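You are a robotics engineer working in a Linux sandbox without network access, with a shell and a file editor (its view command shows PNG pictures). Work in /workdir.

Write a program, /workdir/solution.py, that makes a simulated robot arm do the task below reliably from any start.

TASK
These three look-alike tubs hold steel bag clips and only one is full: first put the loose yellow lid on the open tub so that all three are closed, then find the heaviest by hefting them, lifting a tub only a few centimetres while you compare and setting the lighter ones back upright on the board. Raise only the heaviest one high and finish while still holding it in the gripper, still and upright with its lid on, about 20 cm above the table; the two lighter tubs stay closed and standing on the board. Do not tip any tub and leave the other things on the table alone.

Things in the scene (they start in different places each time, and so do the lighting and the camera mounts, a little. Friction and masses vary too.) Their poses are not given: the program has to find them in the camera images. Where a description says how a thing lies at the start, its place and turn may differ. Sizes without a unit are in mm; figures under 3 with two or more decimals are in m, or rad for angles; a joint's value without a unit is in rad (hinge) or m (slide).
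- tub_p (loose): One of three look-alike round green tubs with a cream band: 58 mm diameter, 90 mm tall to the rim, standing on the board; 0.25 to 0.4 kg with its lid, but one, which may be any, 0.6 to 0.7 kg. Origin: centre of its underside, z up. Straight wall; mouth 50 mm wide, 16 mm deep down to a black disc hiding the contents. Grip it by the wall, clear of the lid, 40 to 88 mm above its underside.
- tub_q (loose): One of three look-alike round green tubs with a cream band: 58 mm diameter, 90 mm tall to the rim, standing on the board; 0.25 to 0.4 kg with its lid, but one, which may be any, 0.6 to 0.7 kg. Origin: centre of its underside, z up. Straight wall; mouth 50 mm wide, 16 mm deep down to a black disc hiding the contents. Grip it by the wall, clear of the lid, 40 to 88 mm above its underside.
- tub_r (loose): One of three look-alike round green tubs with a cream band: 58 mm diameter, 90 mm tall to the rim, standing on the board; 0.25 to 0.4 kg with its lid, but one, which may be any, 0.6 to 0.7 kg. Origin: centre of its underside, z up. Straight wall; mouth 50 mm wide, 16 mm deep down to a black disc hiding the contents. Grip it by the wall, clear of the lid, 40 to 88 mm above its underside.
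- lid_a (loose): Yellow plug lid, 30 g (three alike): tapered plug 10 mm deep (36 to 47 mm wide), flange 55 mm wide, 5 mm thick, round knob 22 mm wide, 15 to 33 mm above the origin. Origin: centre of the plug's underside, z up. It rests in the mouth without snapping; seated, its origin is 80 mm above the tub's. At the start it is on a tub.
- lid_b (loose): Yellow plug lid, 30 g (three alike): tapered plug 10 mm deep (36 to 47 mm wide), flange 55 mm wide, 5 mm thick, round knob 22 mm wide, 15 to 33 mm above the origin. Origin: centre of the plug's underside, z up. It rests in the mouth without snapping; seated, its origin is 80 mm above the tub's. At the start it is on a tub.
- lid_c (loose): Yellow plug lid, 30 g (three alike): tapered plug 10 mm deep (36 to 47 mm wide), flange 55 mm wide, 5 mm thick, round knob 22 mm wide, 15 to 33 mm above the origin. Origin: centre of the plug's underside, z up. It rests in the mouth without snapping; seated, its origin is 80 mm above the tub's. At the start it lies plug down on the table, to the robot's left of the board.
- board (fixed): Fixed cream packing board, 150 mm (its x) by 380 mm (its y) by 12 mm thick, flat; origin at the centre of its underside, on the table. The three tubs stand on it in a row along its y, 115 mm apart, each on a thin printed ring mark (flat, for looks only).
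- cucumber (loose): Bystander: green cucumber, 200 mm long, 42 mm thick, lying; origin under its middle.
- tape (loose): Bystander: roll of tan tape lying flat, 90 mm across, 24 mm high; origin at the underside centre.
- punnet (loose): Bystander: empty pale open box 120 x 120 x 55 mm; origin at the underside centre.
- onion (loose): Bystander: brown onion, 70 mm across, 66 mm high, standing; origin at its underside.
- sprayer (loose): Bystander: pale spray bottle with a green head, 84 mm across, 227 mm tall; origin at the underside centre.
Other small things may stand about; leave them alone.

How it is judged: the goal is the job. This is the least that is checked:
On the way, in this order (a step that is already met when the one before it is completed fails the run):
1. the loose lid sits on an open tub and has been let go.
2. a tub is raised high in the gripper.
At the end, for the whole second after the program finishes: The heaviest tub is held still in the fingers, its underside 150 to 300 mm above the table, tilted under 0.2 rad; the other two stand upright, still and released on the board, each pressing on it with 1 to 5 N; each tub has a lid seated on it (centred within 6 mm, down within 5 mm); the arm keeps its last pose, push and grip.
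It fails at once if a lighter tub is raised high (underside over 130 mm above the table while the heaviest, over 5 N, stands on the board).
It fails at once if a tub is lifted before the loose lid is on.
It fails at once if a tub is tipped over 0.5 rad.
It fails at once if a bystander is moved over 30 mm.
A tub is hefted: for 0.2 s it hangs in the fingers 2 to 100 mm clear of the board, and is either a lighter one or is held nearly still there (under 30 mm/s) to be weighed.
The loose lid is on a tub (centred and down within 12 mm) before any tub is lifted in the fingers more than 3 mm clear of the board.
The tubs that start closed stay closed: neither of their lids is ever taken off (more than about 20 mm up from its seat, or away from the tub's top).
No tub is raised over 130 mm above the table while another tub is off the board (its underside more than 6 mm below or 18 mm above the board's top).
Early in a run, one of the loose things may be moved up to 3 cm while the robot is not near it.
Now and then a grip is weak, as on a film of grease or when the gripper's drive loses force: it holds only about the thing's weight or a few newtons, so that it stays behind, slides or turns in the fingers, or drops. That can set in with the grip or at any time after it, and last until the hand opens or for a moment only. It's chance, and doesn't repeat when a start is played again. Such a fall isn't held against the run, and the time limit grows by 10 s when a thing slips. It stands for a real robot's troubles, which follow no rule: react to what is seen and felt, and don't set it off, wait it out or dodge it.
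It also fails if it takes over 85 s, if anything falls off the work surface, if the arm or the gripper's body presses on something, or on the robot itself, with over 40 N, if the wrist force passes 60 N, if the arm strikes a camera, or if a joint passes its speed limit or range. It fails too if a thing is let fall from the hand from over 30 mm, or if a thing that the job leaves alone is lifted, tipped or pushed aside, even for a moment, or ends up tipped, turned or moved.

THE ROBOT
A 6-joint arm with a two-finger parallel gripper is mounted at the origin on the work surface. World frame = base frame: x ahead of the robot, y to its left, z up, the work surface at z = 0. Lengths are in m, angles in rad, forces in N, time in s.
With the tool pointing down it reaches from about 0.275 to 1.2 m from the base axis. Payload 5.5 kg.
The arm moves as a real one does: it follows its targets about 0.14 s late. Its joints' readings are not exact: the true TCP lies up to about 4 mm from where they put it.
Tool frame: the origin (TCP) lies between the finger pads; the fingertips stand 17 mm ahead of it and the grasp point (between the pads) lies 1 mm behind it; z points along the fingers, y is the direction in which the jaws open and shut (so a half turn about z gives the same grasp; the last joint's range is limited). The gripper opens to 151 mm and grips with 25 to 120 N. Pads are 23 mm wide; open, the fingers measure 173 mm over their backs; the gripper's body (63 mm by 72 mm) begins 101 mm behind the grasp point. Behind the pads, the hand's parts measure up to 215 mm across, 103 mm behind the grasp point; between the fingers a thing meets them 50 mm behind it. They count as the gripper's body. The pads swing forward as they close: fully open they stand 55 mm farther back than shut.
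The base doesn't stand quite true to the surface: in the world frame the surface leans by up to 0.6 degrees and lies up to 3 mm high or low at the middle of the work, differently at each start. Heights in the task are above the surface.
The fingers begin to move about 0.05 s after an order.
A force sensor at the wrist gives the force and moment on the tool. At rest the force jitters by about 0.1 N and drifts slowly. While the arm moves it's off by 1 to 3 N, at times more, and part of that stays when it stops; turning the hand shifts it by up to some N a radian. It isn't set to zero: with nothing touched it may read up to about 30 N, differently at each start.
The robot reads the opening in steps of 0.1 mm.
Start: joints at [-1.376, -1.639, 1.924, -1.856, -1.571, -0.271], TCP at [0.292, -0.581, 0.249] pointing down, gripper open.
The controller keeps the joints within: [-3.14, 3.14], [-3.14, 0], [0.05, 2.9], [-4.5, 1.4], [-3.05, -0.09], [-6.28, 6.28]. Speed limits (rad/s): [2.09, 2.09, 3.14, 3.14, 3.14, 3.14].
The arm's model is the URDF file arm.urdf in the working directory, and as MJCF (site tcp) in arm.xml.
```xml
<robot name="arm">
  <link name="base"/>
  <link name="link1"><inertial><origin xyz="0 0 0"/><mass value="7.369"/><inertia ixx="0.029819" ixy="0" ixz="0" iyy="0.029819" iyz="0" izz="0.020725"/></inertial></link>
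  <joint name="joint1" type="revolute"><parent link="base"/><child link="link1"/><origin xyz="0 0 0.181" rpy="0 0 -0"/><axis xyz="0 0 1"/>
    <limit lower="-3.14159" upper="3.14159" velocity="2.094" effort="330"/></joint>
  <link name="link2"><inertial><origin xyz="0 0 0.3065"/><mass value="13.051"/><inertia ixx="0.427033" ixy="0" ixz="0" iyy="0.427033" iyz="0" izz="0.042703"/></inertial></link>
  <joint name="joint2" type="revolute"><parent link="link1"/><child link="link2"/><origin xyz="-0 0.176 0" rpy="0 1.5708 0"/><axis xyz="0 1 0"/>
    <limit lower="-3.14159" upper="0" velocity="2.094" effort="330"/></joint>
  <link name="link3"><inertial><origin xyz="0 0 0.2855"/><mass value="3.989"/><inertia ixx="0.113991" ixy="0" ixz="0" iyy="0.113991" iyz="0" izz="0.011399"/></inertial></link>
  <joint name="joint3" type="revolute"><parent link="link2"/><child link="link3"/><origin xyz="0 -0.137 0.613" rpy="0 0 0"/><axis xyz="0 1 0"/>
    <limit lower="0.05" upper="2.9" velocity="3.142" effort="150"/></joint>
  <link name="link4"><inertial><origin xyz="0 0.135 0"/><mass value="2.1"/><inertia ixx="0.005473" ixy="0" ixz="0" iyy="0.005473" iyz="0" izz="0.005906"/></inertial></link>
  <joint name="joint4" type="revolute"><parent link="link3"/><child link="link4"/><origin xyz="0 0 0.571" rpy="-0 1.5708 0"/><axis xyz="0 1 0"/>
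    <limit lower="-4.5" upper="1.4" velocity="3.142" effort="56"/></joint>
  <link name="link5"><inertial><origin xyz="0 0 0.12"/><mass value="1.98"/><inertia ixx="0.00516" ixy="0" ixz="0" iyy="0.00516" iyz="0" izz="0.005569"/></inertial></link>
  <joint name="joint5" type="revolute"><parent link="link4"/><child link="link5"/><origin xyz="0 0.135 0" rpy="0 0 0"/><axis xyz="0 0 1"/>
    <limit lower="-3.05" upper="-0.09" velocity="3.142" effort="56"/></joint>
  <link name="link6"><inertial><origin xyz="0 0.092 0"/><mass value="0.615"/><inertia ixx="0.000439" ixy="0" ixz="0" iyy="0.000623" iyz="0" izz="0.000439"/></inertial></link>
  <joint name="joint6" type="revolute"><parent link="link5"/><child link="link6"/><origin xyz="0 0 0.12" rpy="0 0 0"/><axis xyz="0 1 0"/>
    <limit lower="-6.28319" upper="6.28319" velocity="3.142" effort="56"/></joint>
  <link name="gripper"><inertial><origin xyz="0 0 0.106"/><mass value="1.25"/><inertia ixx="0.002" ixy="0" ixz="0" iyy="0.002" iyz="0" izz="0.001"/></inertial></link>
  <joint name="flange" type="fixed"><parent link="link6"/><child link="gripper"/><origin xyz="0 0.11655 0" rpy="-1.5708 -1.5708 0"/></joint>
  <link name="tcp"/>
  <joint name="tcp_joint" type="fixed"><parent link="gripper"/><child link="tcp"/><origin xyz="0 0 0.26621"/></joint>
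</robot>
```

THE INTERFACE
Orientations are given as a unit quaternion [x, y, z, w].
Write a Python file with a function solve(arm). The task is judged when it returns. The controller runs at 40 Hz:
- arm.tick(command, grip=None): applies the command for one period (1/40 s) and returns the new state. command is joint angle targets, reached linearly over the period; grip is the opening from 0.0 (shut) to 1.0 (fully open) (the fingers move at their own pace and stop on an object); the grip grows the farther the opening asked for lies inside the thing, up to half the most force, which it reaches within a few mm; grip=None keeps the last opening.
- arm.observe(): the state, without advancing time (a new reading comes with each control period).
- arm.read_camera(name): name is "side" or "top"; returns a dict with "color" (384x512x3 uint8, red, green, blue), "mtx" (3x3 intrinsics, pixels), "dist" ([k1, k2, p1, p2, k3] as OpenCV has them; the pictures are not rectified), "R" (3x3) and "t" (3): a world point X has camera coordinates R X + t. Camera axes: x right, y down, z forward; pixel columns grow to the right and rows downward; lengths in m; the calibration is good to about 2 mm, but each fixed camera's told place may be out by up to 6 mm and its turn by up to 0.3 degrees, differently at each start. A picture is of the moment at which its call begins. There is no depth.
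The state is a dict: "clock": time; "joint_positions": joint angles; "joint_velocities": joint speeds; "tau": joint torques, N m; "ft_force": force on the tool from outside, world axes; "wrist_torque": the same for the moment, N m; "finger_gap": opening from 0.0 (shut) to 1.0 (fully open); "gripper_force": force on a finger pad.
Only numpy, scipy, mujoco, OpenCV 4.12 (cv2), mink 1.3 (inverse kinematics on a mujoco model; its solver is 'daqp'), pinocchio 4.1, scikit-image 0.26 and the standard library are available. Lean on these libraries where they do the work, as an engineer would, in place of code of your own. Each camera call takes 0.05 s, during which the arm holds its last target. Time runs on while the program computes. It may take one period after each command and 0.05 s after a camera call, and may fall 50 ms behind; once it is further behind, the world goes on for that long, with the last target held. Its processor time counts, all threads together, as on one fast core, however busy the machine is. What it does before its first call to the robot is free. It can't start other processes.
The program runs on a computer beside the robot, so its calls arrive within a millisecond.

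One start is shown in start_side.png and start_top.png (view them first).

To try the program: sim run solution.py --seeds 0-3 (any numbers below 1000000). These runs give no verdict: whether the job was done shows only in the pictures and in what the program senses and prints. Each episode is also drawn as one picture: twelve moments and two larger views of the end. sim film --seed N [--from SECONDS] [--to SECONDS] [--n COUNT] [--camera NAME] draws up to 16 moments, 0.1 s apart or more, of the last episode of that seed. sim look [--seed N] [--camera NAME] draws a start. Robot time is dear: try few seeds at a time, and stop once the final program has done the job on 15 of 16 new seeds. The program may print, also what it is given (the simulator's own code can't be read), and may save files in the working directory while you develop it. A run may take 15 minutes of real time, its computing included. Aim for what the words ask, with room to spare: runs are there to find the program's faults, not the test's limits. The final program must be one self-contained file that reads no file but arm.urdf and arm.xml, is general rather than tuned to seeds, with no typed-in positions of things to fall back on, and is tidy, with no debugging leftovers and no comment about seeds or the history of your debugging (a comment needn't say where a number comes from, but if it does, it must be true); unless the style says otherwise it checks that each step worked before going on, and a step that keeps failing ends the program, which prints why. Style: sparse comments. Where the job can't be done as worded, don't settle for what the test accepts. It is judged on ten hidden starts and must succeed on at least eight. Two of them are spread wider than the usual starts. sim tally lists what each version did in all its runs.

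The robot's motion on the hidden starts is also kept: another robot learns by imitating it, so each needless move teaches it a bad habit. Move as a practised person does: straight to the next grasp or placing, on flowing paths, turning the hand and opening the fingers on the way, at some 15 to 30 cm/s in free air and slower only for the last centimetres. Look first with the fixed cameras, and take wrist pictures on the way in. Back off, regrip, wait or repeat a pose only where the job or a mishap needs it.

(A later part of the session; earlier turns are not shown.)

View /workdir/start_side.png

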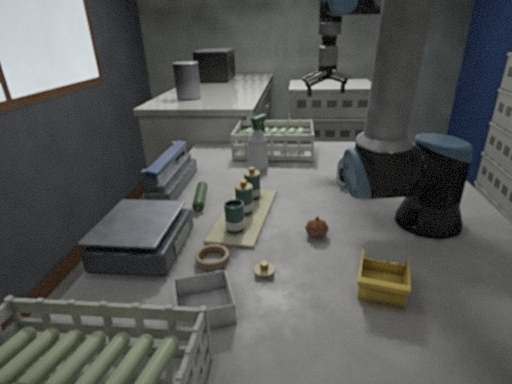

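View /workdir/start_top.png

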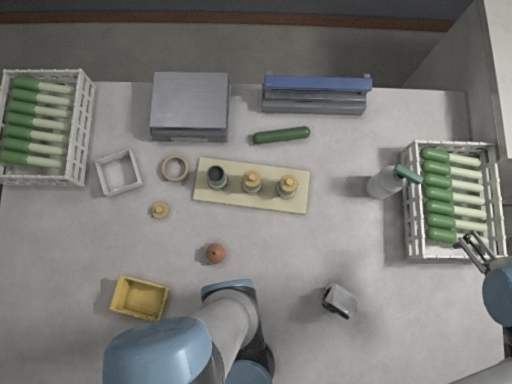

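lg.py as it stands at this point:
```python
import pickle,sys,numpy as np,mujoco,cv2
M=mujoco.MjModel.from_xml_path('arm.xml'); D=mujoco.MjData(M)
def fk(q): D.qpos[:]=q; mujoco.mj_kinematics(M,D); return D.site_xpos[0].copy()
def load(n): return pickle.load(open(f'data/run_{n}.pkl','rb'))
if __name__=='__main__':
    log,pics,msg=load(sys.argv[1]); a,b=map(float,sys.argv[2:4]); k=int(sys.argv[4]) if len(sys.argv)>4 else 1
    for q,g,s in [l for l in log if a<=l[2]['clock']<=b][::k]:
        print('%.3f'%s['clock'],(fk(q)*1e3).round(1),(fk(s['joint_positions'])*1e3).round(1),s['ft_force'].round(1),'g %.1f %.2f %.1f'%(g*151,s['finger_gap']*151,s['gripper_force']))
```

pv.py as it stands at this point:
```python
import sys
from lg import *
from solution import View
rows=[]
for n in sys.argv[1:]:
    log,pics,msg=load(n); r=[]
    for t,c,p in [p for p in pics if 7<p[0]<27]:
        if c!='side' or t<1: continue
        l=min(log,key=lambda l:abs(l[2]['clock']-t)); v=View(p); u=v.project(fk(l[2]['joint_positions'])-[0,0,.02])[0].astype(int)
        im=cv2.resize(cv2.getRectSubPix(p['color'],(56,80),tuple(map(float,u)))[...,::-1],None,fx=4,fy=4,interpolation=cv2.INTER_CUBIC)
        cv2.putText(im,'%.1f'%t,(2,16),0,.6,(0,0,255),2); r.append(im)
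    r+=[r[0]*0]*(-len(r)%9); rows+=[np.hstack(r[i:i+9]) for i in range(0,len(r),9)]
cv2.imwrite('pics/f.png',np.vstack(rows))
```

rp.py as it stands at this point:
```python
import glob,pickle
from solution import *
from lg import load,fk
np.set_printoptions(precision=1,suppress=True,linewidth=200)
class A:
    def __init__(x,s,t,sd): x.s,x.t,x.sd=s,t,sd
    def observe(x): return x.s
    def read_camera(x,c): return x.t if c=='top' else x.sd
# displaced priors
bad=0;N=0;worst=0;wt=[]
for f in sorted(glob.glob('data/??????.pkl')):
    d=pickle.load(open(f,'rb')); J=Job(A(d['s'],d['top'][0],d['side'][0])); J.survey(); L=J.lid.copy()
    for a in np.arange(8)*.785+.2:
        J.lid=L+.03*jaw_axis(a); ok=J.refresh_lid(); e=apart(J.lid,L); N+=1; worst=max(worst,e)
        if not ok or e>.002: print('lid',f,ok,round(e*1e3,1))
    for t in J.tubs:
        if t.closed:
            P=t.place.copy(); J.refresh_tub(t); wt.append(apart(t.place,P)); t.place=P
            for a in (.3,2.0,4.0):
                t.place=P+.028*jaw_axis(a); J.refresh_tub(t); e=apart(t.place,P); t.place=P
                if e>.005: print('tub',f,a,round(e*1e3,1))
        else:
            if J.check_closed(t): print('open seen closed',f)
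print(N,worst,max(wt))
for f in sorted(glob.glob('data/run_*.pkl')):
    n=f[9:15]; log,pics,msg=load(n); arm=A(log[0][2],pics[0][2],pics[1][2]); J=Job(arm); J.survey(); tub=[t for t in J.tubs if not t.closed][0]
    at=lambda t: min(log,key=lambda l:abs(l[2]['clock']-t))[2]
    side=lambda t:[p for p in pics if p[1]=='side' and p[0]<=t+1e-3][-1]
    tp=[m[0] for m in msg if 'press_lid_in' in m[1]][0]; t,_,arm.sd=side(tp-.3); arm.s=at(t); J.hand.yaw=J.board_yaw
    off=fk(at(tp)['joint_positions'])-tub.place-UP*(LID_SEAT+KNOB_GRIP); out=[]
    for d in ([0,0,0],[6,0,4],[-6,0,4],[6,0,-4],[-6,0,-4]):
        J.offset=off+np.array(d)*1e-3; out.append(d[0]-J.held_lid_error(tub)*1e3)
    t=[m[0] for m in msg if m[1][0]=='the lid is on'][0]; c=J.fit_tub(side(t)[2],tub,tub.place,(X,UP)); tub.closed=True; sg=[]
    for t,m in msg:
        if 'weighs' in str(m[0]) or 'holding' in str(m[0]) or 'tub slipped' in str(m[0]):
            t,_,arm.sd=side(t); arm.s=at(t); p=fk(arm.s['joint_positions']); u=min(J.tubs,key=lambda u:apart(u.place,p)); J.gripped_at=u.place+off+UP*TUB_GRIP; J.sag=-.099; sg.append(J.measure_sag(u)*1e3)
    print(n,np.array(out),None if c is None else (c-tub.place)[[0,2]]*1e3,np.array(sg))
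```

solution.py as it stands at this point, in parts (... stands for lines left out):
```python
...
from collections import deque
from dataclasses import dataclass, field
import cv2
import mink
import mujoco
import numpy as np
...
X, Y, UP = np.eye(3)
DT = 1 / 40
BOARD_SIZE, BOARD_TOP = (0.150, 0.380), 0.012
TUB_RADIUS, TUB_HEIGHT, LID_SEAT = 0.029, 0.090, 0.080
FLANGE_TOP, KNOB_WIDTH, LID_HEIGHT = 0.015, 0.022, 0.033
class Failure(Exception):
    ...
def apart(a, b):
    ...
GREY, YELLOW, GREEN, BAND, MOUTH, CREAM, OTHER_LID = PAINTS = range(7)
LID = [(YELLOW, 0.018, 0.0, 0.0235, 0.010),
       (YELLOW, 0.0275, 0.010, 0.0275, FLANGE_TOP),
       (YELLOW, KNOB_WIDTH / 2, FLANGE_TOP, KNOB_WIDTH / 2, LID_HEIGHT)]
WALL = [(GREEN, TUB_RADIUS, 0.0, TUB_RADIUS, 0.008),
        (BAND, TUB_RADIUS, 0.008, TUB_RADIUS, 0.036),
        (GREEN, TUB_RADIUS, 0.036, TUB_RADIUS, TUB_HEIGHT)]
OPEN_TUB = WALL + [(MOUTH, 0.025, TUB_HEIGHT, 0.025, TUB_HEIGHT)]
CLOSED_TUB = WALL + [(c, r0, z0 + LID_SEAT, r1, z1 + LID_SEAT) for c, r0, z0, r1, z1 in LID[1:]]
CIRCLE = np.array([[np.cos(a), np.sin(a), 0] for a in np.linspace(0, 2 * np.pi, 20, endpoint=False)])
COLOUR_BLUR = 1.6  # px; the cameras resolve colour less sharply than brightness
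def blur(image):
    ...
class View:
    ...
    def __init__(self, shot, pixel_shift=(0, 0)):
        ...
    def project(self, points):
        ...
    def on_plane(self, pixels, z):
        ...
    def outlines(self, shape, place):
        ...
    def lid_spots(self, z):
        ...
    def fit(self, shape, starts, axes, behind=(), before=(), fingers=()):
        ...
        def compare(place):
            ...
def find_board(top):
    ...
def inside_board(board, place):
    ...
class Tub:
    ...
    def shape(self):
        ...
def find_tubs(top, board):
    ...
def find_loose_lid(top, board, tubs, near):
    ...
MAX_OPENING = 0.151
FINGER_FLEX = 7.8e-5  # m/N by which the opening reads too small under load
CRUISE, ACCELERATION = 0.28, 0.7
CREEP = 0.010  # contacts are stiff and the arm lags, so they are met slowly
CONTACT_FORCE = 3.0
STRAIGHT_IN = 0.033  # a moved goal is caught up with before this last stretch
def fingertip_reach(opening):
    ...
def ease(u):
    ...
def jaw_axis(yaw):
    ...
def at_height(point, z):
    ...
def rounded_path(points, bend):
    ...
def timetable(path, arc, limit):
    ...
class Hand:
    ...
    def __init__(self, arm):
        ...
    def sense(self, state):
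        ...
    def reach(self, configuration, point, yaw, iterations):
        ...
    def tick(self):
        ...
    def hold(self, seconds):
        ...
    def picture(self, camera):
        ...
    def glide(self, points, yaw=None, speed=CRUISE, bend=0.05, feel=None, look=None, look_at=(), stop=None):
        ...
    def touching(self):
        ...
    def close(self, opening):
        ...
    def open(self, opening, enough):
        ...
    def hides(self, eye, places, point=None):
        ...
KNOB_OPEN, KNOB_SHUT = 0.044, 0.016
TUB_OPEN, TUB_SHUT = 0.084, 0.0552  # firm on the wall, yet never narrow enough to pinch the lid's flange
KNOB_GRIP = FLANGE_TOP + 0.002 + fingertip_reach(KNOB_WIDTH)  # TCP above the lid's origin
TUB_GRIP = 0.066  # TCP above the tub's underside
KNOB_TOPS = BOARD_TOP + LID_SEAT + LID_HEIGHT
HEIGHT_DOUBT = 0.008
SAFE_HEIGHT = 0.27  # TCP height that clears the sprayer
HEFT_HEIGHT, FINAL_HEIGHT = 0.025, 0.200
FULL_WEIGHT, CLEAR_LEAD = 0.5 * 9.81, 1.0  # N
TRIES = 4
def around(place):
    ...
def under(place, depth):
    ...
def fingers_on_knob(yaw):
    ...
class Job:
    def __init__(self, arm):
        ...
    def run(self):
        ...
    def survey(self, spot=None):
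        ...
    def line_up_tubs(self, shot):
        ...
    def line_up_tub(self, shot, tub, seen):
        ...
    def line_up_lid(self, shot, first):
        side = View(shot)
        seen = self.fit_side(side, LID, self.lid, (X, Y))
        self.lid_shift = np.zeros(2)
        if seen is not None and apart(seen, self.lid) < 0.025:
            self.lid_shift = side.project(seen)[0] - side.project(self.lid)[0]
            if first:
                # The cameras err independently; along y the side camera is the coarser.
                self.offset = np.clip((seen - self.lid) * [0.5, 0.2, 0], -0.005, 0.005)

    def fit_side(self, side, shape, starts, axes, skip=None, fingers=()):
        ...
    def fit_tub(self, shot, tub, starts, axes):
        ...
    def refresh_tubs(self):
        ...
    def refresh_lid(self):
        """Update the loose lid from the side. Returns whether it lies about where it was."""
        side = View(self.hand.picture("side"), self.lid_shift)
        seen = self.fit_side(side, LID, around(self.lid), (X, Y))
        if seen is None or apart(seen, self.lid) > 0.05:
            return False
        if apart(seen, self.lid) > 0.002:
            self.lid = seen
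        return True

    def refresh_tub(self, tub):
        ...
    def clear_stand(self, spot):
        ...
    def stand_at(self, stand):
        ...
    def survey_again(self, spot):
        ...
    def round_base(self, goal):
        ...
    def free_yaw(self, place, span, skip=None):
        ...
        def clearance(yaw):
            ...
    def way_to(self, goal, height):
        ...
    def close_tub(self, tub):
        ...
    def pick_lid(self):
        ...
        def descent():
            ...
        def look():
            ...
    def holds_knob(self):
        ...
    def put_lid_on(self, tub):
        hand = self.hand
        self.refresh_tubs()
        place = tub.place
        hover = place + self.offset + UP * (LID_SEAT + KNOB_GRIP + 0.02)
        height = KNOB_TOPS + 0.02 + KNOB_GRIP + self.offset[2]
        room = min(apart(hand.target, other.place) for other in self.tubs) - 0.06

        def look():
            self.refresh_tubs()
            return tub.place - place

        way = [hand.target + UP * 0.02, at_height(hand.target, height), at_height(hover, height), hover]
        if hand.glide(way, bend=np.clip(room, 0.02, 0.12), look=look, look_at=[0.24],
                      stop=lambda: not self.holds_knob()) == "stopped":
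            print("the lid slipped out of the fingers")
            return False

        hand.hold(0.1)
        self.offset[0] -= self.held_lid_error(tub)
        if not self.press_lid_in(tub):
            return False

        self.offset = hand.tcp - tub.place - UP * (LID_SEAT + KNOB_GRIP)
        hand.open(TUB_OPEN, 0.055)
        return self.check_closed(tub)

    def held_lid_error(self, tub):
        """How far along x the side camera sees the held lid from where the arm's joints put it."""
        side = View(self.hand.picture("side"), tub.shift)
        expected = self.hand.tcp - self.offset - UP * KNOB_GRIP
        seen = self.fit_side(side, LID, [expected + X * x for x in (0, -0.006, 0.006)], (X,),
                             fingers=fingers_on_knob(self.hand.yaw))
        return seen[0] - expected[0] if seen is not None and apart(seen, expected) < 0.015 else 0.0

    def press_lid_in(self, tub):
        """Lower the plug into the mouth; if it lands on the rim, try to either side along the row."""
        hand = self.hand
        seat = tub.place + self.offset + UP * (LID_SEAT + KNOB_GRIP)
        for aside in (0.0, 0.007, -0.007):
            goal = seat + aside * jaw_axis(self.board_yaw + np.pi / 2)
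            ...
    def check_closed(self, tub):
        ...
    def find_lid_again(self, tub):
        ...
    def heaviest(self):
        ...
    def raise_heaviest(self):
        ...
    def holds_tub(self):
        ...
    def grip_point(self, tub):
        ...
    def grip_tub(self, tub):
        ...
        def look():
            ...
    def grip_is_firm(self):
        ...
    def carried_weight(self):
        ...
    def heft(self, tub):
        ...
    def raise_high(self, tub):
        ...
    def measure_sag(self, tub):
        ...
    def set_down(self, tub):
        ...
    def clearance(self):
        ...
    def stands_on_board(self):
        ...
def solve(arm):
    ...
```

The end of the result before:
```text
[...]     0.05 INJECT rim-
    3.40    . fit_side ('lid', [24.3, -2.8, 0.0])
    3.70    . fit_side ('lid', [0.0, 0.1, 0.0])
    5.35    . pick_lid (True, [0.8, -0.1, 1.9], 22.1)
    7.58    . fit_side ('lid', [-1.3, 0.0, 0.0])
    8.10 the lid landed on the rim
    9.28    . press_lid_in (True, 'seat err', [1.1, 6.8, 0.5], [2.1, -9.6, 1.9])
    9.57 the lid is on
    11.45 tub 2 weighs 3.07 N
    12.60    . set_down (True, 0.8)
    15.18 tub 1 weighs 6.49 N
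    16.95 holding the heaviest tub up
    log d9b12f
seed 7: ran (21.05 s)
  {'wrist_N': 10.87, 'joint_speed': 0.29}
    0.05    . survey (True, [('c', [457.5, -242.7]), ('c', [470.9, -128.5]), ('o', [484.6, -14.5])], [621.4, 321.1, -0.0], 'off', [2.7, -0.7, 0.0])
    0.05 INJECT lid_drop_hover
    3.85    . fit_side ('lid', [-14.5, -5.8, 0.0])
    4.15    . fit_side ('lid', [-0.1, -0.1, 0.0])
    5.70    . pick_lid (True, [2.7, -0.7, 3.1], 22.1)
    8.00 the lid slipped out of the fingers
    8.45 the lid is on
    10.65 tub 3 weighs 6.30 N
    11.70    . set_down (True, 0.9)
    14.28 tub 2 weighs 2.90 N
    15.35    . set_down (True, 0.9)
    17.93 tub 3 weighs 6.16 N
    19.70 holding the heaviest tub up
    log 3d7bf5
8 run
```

```bash
cd /workdir; python lg.py 4037e1 18.6 20.1 2; echo; python lg.py 5747b3 14.35 15.7 2; echo; python lg.py 38796b 9.6 11.1 2; sed -i 's/if 7<p\[0\]<27/if 9<p[0]<21.5/' pv.py; python pv.py 4037e1 5747b3 38796b; ls pics | grep film_ | sort -t_ -k2 -n | tail -8
```

View /workdir/pics/f.png

```text
18.600 [ 530.4 -260.1   79.1] [ 530.3 -260.    79.4] [  3.6   5.8 -10. ] g 55.2 83.94 0.0
18.650 [ 530.4 -260.1   79.1] [ 530.4 -260.    79.2] [  3.8   5.7 -10.4] g 55.2 77.60 0.0
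18.700 [ 530.4 -260.1   79.1] [ 530.4 -260.1   79.1] [  3.9   5.7 -10.2] g 55.2 69.66 0.0
18.750 [ 530.4 -260.1   79.1] [ 530.5 -260.1   79.1] [ 5.5  5.8 -8.1] g 55.2 61.71 0.8
18.800 [ 530.4 -260.1   79.1] [ 530.9 -260.5   79.6] [1.9 7.9 1. ] g 55.2 56.74 52.4
18.850 [ 530.4 -260.1   79.1] [ 530.9 -260.5   79.7] [2.6 7.5 0. ] g 55.2 56.74 54.9
18.900 [ 530.4 -260.1   80. ] [ 530.9 -260.5   79.7] [ 3.2  7.1 -1.5] g 55.2 56.74 55.0
18.950 [ 530.4 -260.1   82.6] [ 530.8 -260.4   79.8] [  4.7   5.1 -11.3] g 55.2 56.62 55.2
19.000 [ 530.4 -260.1   86.9] [ 530.4 -260.1   80.4] [  3.8   5.3 -13.8] g 55.2 56.00 29.6
19.050 [ 530.4 -260.1   93. ] [ 530.1 -259.9   82.1] [  3.9   5.5 -13.8] g 55.2 56.00 28.7
19.100 [ 530.4 -260.1   98.3] [ 530.1 -259.8   85.5] [  3.9   5.5 -13.4] g 55.2 55.87 27.2
19.150 [ 530.4 -260.1  101.9] [ 530.1 -259.8   90.1] [  3.    5.4 -12.2] g 55.2 55.87 25.2
19.200 [ 530.4 -260.1  103.5] [ 530.2 -259.9   94.7] [  2.9   5.7 -11.2] g 55.2 55.87 23.4
19.250 [ 530.4 -260.1  104.1] [ 530.4 -260.1   98.5] [  2.7   5.8 -11. ] g 55.2 55.75 22.0
19.300 [ 530.4 -260.1  104.1] [ 530.4 -260.1  101.1] [  2.9   5.8 -11.1] g 55.2 55.75 21.0
19.350 [ 530.4 -260.1  104.1] [ 530.5 -260.1  102.6] [  3.5   5.6 -11.7] g 55.2 55.75 20.5
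19.400 [ 530.4 -260.1  104.1] [ 530.5 -260.1  103.3] [  3.9   5.4 -11.9] g 55.2 55.75 20.2
19.450 [ 530.4 -260.1  104.1] [ 530.4 -260.1  103.7] [  4.    5.6 -11.7] g 55.2 55.75 20.1
19.500 [ 530.4 -260.1  104.1] [ 530.4 -260.1  103.8] [  4.2   5.4 -11.8] g 55.2 55.75 20.0
19.550 [ 530.4 -260.1  104.1] [ 530.4 -260.1  103.9] [  4.2   5.4 -12. ] g 55.2 55.75 20.0
19.600 [ 530.4 -260.1  104.1] [ 530.4 -260.1  103.9] [  4.3   5.5 -11.9] g 55.2 55.75 20.0
19.650 [ 530.4 -260.1  104.1] [ 530.4 -260.   103.9] [  4.3   5.5 -11.9] g 55.2 55.75 20.0
19.700 [ 530.4 -260.1  104.1] [ 530.4 -260.   103.9] [  4.3   5.5 -12.1] g 55.2 55.75 20.0
19.800 [ 530.4 -260.1  104.1] [ 530.4 -260.   103.9] [  4.2   5.6 -11.9] g 84.0 55.75 20.0
19.850 [ 530.4 -260.1  104.1] [ 530.4 -260.   104. ] [  3.7   5.7 -10. ] g 84.0 62.08 0.0
19.900 [ 530.4 -260.1  104.1] [ 530.4 -260.1  104. ] [ 3.6  5.8 -9.9] g 84.0 70.03 0.0
19.950 [ 530.4 -260.1  103.1] [ 530.4 -260.1  104. ] [ 3.7  5.7 -9.6] g 84.0 78.10 0.0
20.000 [ 530.4 -260.1  100.5] [ 530.5 -260.1  103.8] [ 3.8  5.8 -9.6] g 84.0 83.69 0.0
20.050 [ 530.4 -260.1   96.2] [ 530.6 -260.2  102.9] [ 3.7  5.5 -9.5] g 84.0 83.94 0.0
20.100 [ 530.4 -260.1   90.2] [ 530.6 -260.3  100.9] [ 4.   5.3 -9. ] g 84.0 83.94 0.0

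14.350 [444.8 -57.8  77.5] [444.7 -57.7  77.9] [-0.4 -2.4 -8.8] g 55.2 83.94 0.0
14.400 [444.8 -57.8  77.5] [444.8 -57.7  77.6] [-0.2 -2.5 -9. ] g 55.2 77.60 0.0
14.450 [444.8 -57.8  77.5] [444.8 -57.7  77.5] [-0.2 -2.3 -8.8] g 55.2 69.66 0.0
14.500 [444.8 -57.8  77.5] [444.8 -57.7  77.5] [-0.3 -2.4 -8.7] g 55.2 61.71 0.0
14.550 [444.8 -57.8  77.5] [444.9 -57.9  77.7] [-0.3 -2.2 -0.5] g 55.2 56.37 36.2
14.600 [444.8 -57.8  77.5] [445.1 -57.9  77.8] [-2.9 -1.2 -0.5] g 55.2 56.25 39.8
14.650 [444.8 -57.8  78.4] [445.1 -57.9  77.8] [-2.2 -1.5 -2. ] g 55.2 56.25 39.8
14.700 [444.8 -57.8  81. ] [444.9 -57.8  77.9] [  1.   -3.  -13.4] g 55.2 56.25 40.0
14.750 [444.8 -57.8  85.3] [444.5 -57.6  78.5] [  0.1  -2.4 -12.1] g 55.2 56.00 29.3
14.800 [444.8 -57.8  91.4] [444.5 -57.6  80.5] [  0.4  -2.5 -12.1] g 55.2 56.00 27.5
14.850 [444.8 -57.8  96.7] [444.5 -57.6  84. ] [ -0.3  -2.2 -10.6] g 55.2 56.37 8.3
14.900 [444.8 -57.8  96.7] [444.6 -57.6  88.5] [-1.7 -2.2 -8.2] g 55.2 56.49 3.6
14.950 [444.8 -57.8  96.7] [444.8 -57.8  92.3] [-2.4 -2.5 -7.7] g 55.2 56.49 3.1
15.000 [444.8 -57.8  96.7] [444.9 -57.8  94.5] [-2.3 -2.1 -8. ] g 55.2 56.49 2.9
15.050 [444.8 -57.8  96.7] [444.8 -57.8  95.6] [-1.9 -2.1 -8.5] g 55.2 56.49 2.8
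15.100 [444.8 -57.8  96.7] [444.8 -57.8  96.1] [-1.9 -1.9 -8.7] g 55.2 56.49 2.8
15.150 [444.8 -57.8  96.7] [444.8 -57.7  96.4] [-1.3 -2.1 -8.7] g 55.2 56.49 2.8
15.200 [444.8 -57.8  96.7] [444.8 -57.8  96.6] [-0.7 -2.1 -8.9] g 55.2 56.49 2.8
15.250 [444.8 -57.8  96.7] [444.8 -57.7  96.6] [-0.7 -2.3 -9. ] g 55.2 56.49 2.8
15.300 [444.8 -57.8  96.7] [444.8 -57.7  96.7] [-0.6 -2.2 -8.9] g 55.2 56.49 2.8
15.400 [444.8 -57.8  96.7] [444.8 -57.7  96.7] [-0.6 -2.3 -8.9] g 84.0 56.49 2.8
15.450 [444.8 -57.8  96.7] [444.8 -57.7  96.7] [-0.5 -2.3 -8.4] g 84.0 62.83 0.0
15.500 [444.8 -57.8  96.7] [444.8 -57.8  96.7] [-0.5 -2.2 -8.4] g 84.0 70.77 0.0
15.550 [444.8 -57.8  95.7] [444.8 -57.8  96.7] [-0.5 -2.2 -8.2] g 84.0 78.84 0.0
15.600 [444.8 -57.8  93.2] [444.9 -57.8  96.5] [-0.6 -2.4 -8.1] g 84.0 83.81 0.0
15.650 [444.8 -57.8  88.8] [445.  -57.8  95.6] [-0.3 -2.2 -7.7] g 84.0 83.94 0.0
15.700 [444.8 -57.8  83.5] [445.1 -57.9  93.5] [-0.3 -2.3 -7.1] g 84.0 83.94 0.0

9.600 [ 458.4 -260.6  133.7] [ 458.4 -264.4  138.5] [ 2.7 -0.1  0.2] g 16.0 17.63 56.5
9.650 [ 458.4 -260.4  132.1] [ 458.4 -262.8  136.7] [ 2.7  0.1 -0.2] g 16.0 17.63 56.5
9.700 [ 458.4 -260.3  130.7] [ 458.4 -261.6  134.8] [ 2.7 -0.  -0.3] g 16.0 17.63 56.5
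9.750 [ 458.4 -260.3  129.7] [ 458.3 -261.   133.2] [ 3.1  0.  -0.1] g 16.0 17.63 56.5
9.800 [ 458.4 -260.3  128.9] [ 458.3 -260.6  131.7] [ 2.7 -0.  -0.3] g 16.0 17.63 56.5
9.850 [ 458.4 -260.3  131.6] [ 458.5 -260.7  130.8] [-0.7  0.  16.6] g 16.0 17.63 58.3
9.950 [ 458.4 -260.3  132.6] [ 458.6 -260.7  131.2] [ 3.2 -0.2  1.8] g 16.0 17.63 56.4
10.000 [ 458.5 -259.5  134.7] [ 458.5 -260.4  131.6] [ 2.7 -0.3 -0.9] g 16.0 17.63 56.3
10.050 [ 458.8 -256.9  135.7] [ 458.4 -260.1  132.4] [ 2.7 -0.4 -0.8] g 16.0 17.63 56.3
10.100 [ 459.1 -254.6  135. ] [ 458.5 -259.2  133.7] [ 2.9 -0.6  0. ] g 16.0 17.63 56.3
10.150 [ 459.3 -253.6  133.4] [ 458.8 -257.7  134.5] [ 2.8 -0.3  0.3] g 16.0 17.63 56.3
10.200 [ 459.3 -253.4  131.8] [ 459.1 -256.1  134.5] [2.8 0.1 0.5] g 16.0 17.63 56.3
10.250 [ 459.3 -253.4  130.5] [ 459.2 -254.9  133.7] [ 3.  -0.1 -0.1] g 16.0 17.63 56.3
10.300 [ 459.3 -253.4  129.5] [ 459.2 -254.2  132.5] [ 2.7 -0.3 -0. ] g 16.0 17.63 56.3
10.350 [ 459.3 -253.4  128.7] [ 459.3 -253.8  131.3] [2.2 0.1 1.7] g 16.0 17.63 56.7
10.400 [ 459.3 -253.4  131.5] [ 459.6 -254.   130.9] [-2.3  2.4 23. ] g 16.0 17.63 59.2
10.500 [ 459.3 -253.4  132.5] [ 459.7 -253.9  131.3] [ 3.  -0.8  2.3] g 16.0 17.63 56.6
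10.550 [ 459.2 -254.3  134.6] [ 459.4 -253.6  131.5] [ 2.7  0.1 -0.8] g 16.0 17.63 56.4
10.600 [ 458.8 -257.2  135.7] [ 459.2 -253.7  132.3] [ 2.8  0.5 -0.7] g 16.0 17.63 56.4
10.650 [ 458.3 -261.   135.8] [ 459.1 -254.6  133.6] [ 2.5  0.7 -0.5] g 16.0 17.63 56.4
10.700 [ 457.9 -264.   135.7] [ 458.9 -256.7  134.6] [ 3.1  0.2 -0.1] g 16.0 17.63 56.4
10.750 [ 457.6 -266.2  134.8] [ 458.6 -259.5  135.2] [ 3.1  0.1 -0.3] g 16.0 17.63 56.4
10.800 [ 457.5 -267.1  133.2] [ 458.2 -262.1  135.3] [ 2.6 -0.4  0.3] g 16.0 17.63 56.4
10.850 [ 457.5 -267.3  131.6] [ 458.  -264.3  134.7] [ 3.  -0.5 -0. ] g 16.0 17.63 56.4
10.900 [ 457.5 -267.3  130.4] [ 457.8 -265.8  133.7] [ 2.6 -0.8 -0.1] g 16.0 17.63 56.4
10.950 [ 457.5 -267.3  129.4] [ 457.6 -266.5  132.4] [ 2.8 -0.3 -0.3] g 16.0 17.63 56.4
11.000 [ 457.5 -267.3  128.6] [ 457.5 -266.9  131.2] [ 3.  -0.3  0.1] g 16.0 17.63 56.4
11.050 [ 457.5 -267.3  131.2] [ 457.6 -267.3  130.4] [ 0.3  0.2 10.8] g 16.0 17.63 57.7
film_79_0.png
film_79_1.png
film_79_2.png
film_79_3.png
film_79_4.png
film_79_5.png
film_79_6.png
film_79_7.png
```

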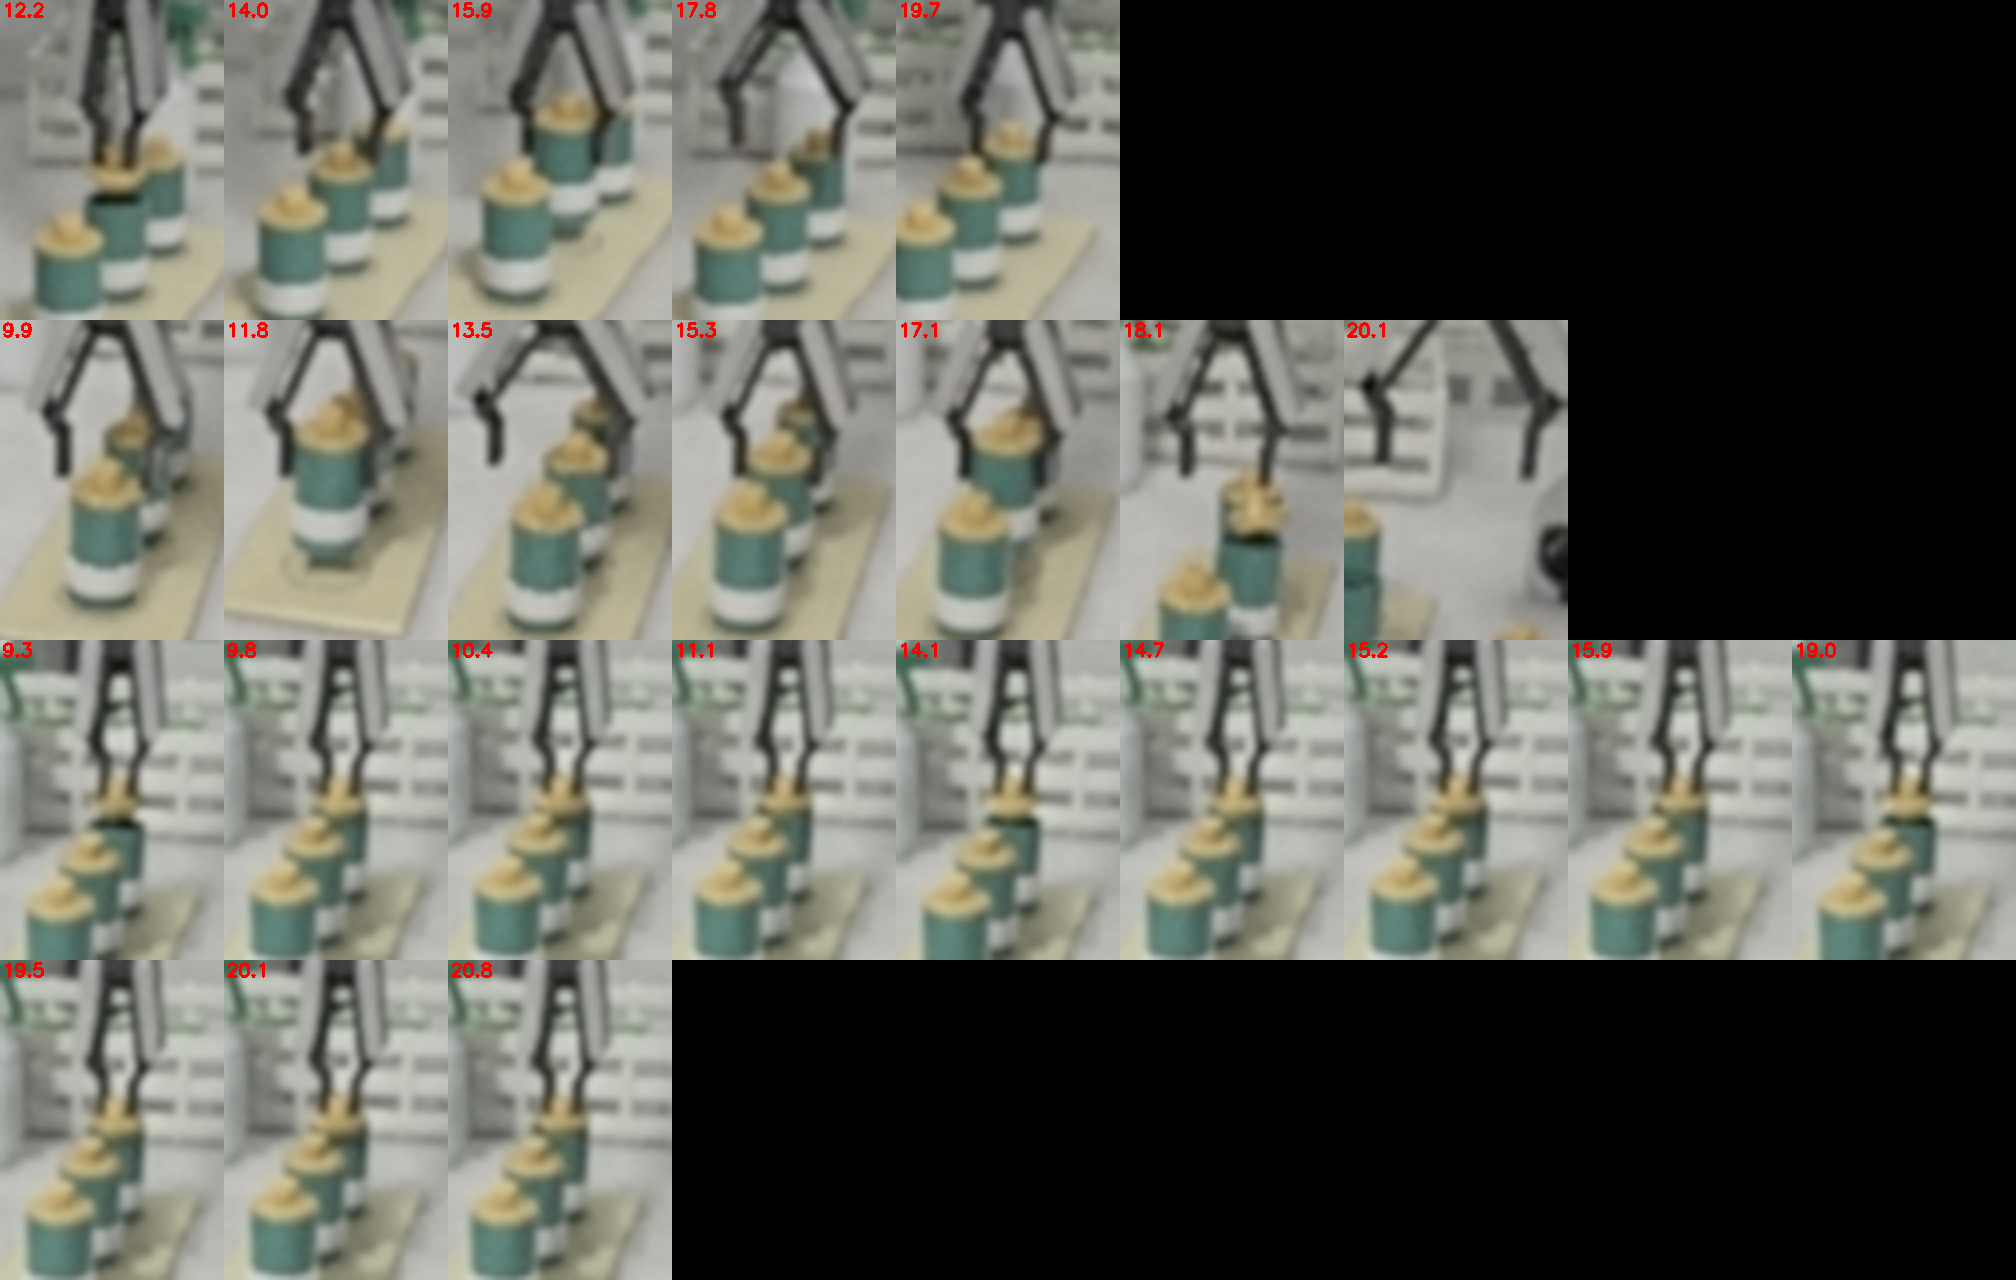

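```bash
cd /workdir; python - <<'E'
s=open('solution.py').read()
s=s.replace("seen = self.fit_side(side, LID, self.lid, (X, Y))","seen = self.fit_side(side, LID, around(self.lid), (X, Y))")
open('solution.py','w').write(s)
E
python rp.py 2>&1 | head -12
cat > ins.py <<'E'
import glob
from lg import *
np.set_printoptions(precision=1,suppress=True,linewidth=220)
for f in sorted(glob.glob('data/run_*.pkl')):
    n=f[9:15]
    if sys.argv[1:] and n not in sys.argv: continue
    log,pics,msg=load(n)
    tp=[m[0] for m in msg if 'press_lid_in' in m[1]]
    if not tp: continue
    i=min(range(len(log)),key=lambda i:abs(log[i][2]['clock']-tp[0]))
    z=np.array([fk(l[2]['joint_positions'])[2] for l in log[i-60:i]]); z=(z-z[-1])*1e3
    F=np.array([l[2]['ft_force'] for l in log[i-60:i]]); F0=F[(z>9)&(z<15)].mean(0) if ((z>9)&(z<15)).any() else F[0]
    print(n,*[f'{h}:'+str(F[np.abs(z-h)<.5].mean(0)-F0) if (np.abs(z-h)<.5).any() else '' for h in (7,5,4,3,2,1)])
E
python ins.py
```

```text
lid data/d7dea0.pkl True 25.3
lid data/d7dea0.pkl True 25.4
lid data/d7dea0.pkl False 30.0
lid data/d7dea0.pkl False 30.0
lid data/d7dea0.pkl True 25.2
lid data/d7dea0.pkl True 25.5
lid data/d7dea0.pkl True 25.5
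lid data/d7dea0.pkl True 25.4
384 0.03000000000000001 0.0
09d356 [-0.6 -1.3 -1.3 -0.3 -0.3] [-0.7 -0.2] [0.9 1.4 1.2 2.1]
Traceback (most recent call last):
  File "/workdir/rp.py", line 33, in <module>
09d356 7:[-0.2 -0.1 -0.4] 5:[ 0.1 -0.5  0.1] 4:[-0.4 -1.7  1.1] 3:[-0.6 -1.9  1.5] 2:[-0.7 -1.8  1.7] 1:[-0.9 -2.1  2.4]
38796b 7:[-0.   1.1 -0.3] 5:[-0.   0.8 -0.5] 4:[ 0.1  0.8 -0.3] 3:[-0.   0.9 -0.6] 2:[ 0.   0.8 -0.8] 1:[-0.1  0.8 -0.5]
4037e1 7:[ 0.1 -0.2  0.2] 5:[ 0.1 -0.1  0.3] 4:[ 0.1 -0.2  0.1] 3:[ 0.1 -0.2  0.1] 2:[-0.1  0.   0.3] 1:[-0.  -0.   0.2]
4c2b89 7:[-0. -0.  0.] 5:[0.2 0.1 0.2] 4:[ 0.2 -0.   0.4] 3:[ 0.4 -0.1  0.5] 2:[0.3 0.1 0.3] 1:[1.  0.1 1. ]
5747b3 7:[-0.   0.1  0.1] 5:[-0.1 -0.   0.3] 4:[0.  0.  0.1] 3:[0.  0.  0.2] 2:[-0.1  0.1  0.4] 1:[-0.1 -0.   0.2]
5899ee 7:[ 0.  -0.3 -0.1] 5:[-0.1 -0.2  0.2] 4:[-0.2 -0.3  0.1] 3:[-0.1 -0.3  0.2] 2:[-0.2 -0.4  0.2] 1:[-0.4 -0.2  0.2]
638c73 7:[ 0.  -0.1  0.2] 5:[-0.2 -0.   0.1] 4:[-0.1 -0.6  0.7] 3:[-0.2 -0.9  0.9] 2:[ 0.2 -0.9  1.1] 1:[ 0.1 -1.3  2.6]
65cef6 7:[-0.   0.2 -0.2] 5:[-0.1  0.3 -0.2] 4:[-0.2  0.3  0. ] 3:[-0.2  0.2  0.2] 2:[-0.4  0.5  0.4] 1:[-0.8  0.9  0.9]
89d622 7:[0.2 0.  0.2] 5:[ 0.3 -0.1  0.3] 4:[ 0.4 -0.3  0.6] 3:[ 0.8 -0.5  1.1] 2:[ 0.7 -0.7  1.2] 1:[ 1.  -0.7  1.6]
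8a6807 7:[-0.2  0.  -0.1] 5:[ 0.2  0.1 -0. ] 4:[ 0.1 -0.   0.1] 3:[0.1 0.1 0. ] 2:[ 0.  -0.1  0.4] 1:[ 0.1 -1.   1.3]
8ee8db 7:[ 0.2 -0.1  0.2] 5:[ 0.1 -0.3  0. ] 4:[ 0.1 -0.3  0.2] 3:[ 0.1 -0.2  0.1] 2:[ 0.1 -0.   0.1] 1:[ 0.1 -0.1  0.2]
acd191 7:[ 0.6 -0.8  0.9] 5:[ 0.8 -0.6  1.1] 4:[ 0.7 -0.7  1.1] 3:[ 0.7 -0.5  1. ] 2:[ 0.7 -0.6  1. ] 1:[ 0.7 -0.6  1. ]
b537cd 7:[-0.4 -0.2  0.1] 5:[ 0.  -0.6  0.8] 4:[ 0.3 -0.9  1.1] 3:[ 0.2 -0.9  1.2] 2:[ 0.3 -1.   1. ] 1:[ 0.3 -1.   1.1]
b73089 7:[ 0.1 -0.1  0.2] 5:[ 0.  -0.   0.1] 4:[ 0.  -0.1  0.1] 3:[ 0.2 -0.2  0.2] 2:[ 0.2 -0.2  0.3] 1:[ 0.7 -1.3  1.3]
b93ef6 7:[ 0.1 -0.4 -0.1] 5:[-0.1 -1.6  1. ] 4:[-0.1 -1.6  1.3] 3:[ 0.1 -1.7  1.3] 2:[-0.1 -1.9  1.4] 1:[-0.2 -2.2  2.6]
d32ed1 7:[-0.3  0.1  0.3] 5:[-0.2 -0.1  0.2] 4:[-0.3 -0.   0.2] 3:[-0.2 -0.1  0.4] 2:[-0.5 -0.8  1. ] 1:[-1.  -0.9  2.2]
d9b12f 7:[ 0.1  0.2 -0.4] 5:[ 0.1  0.1 -0.4] 4:[ 0.   0.1 -0.4] 3:[-0.   0.1 -0.4] 2:[ 0.2  0.2 -0.3] 1:[ 0.1  0.1 -0.4]
fa84d0 7:[-0.2 -0.1  0.2] 5:[-0.1 -0.1 -0. ] 4:[ 0.  -0.1  0.1] 3:[-0.  -0.1  0.1] 2:[-0.1 -0.1  0.1] 1:[-0.1 -0.  -0.1]
```

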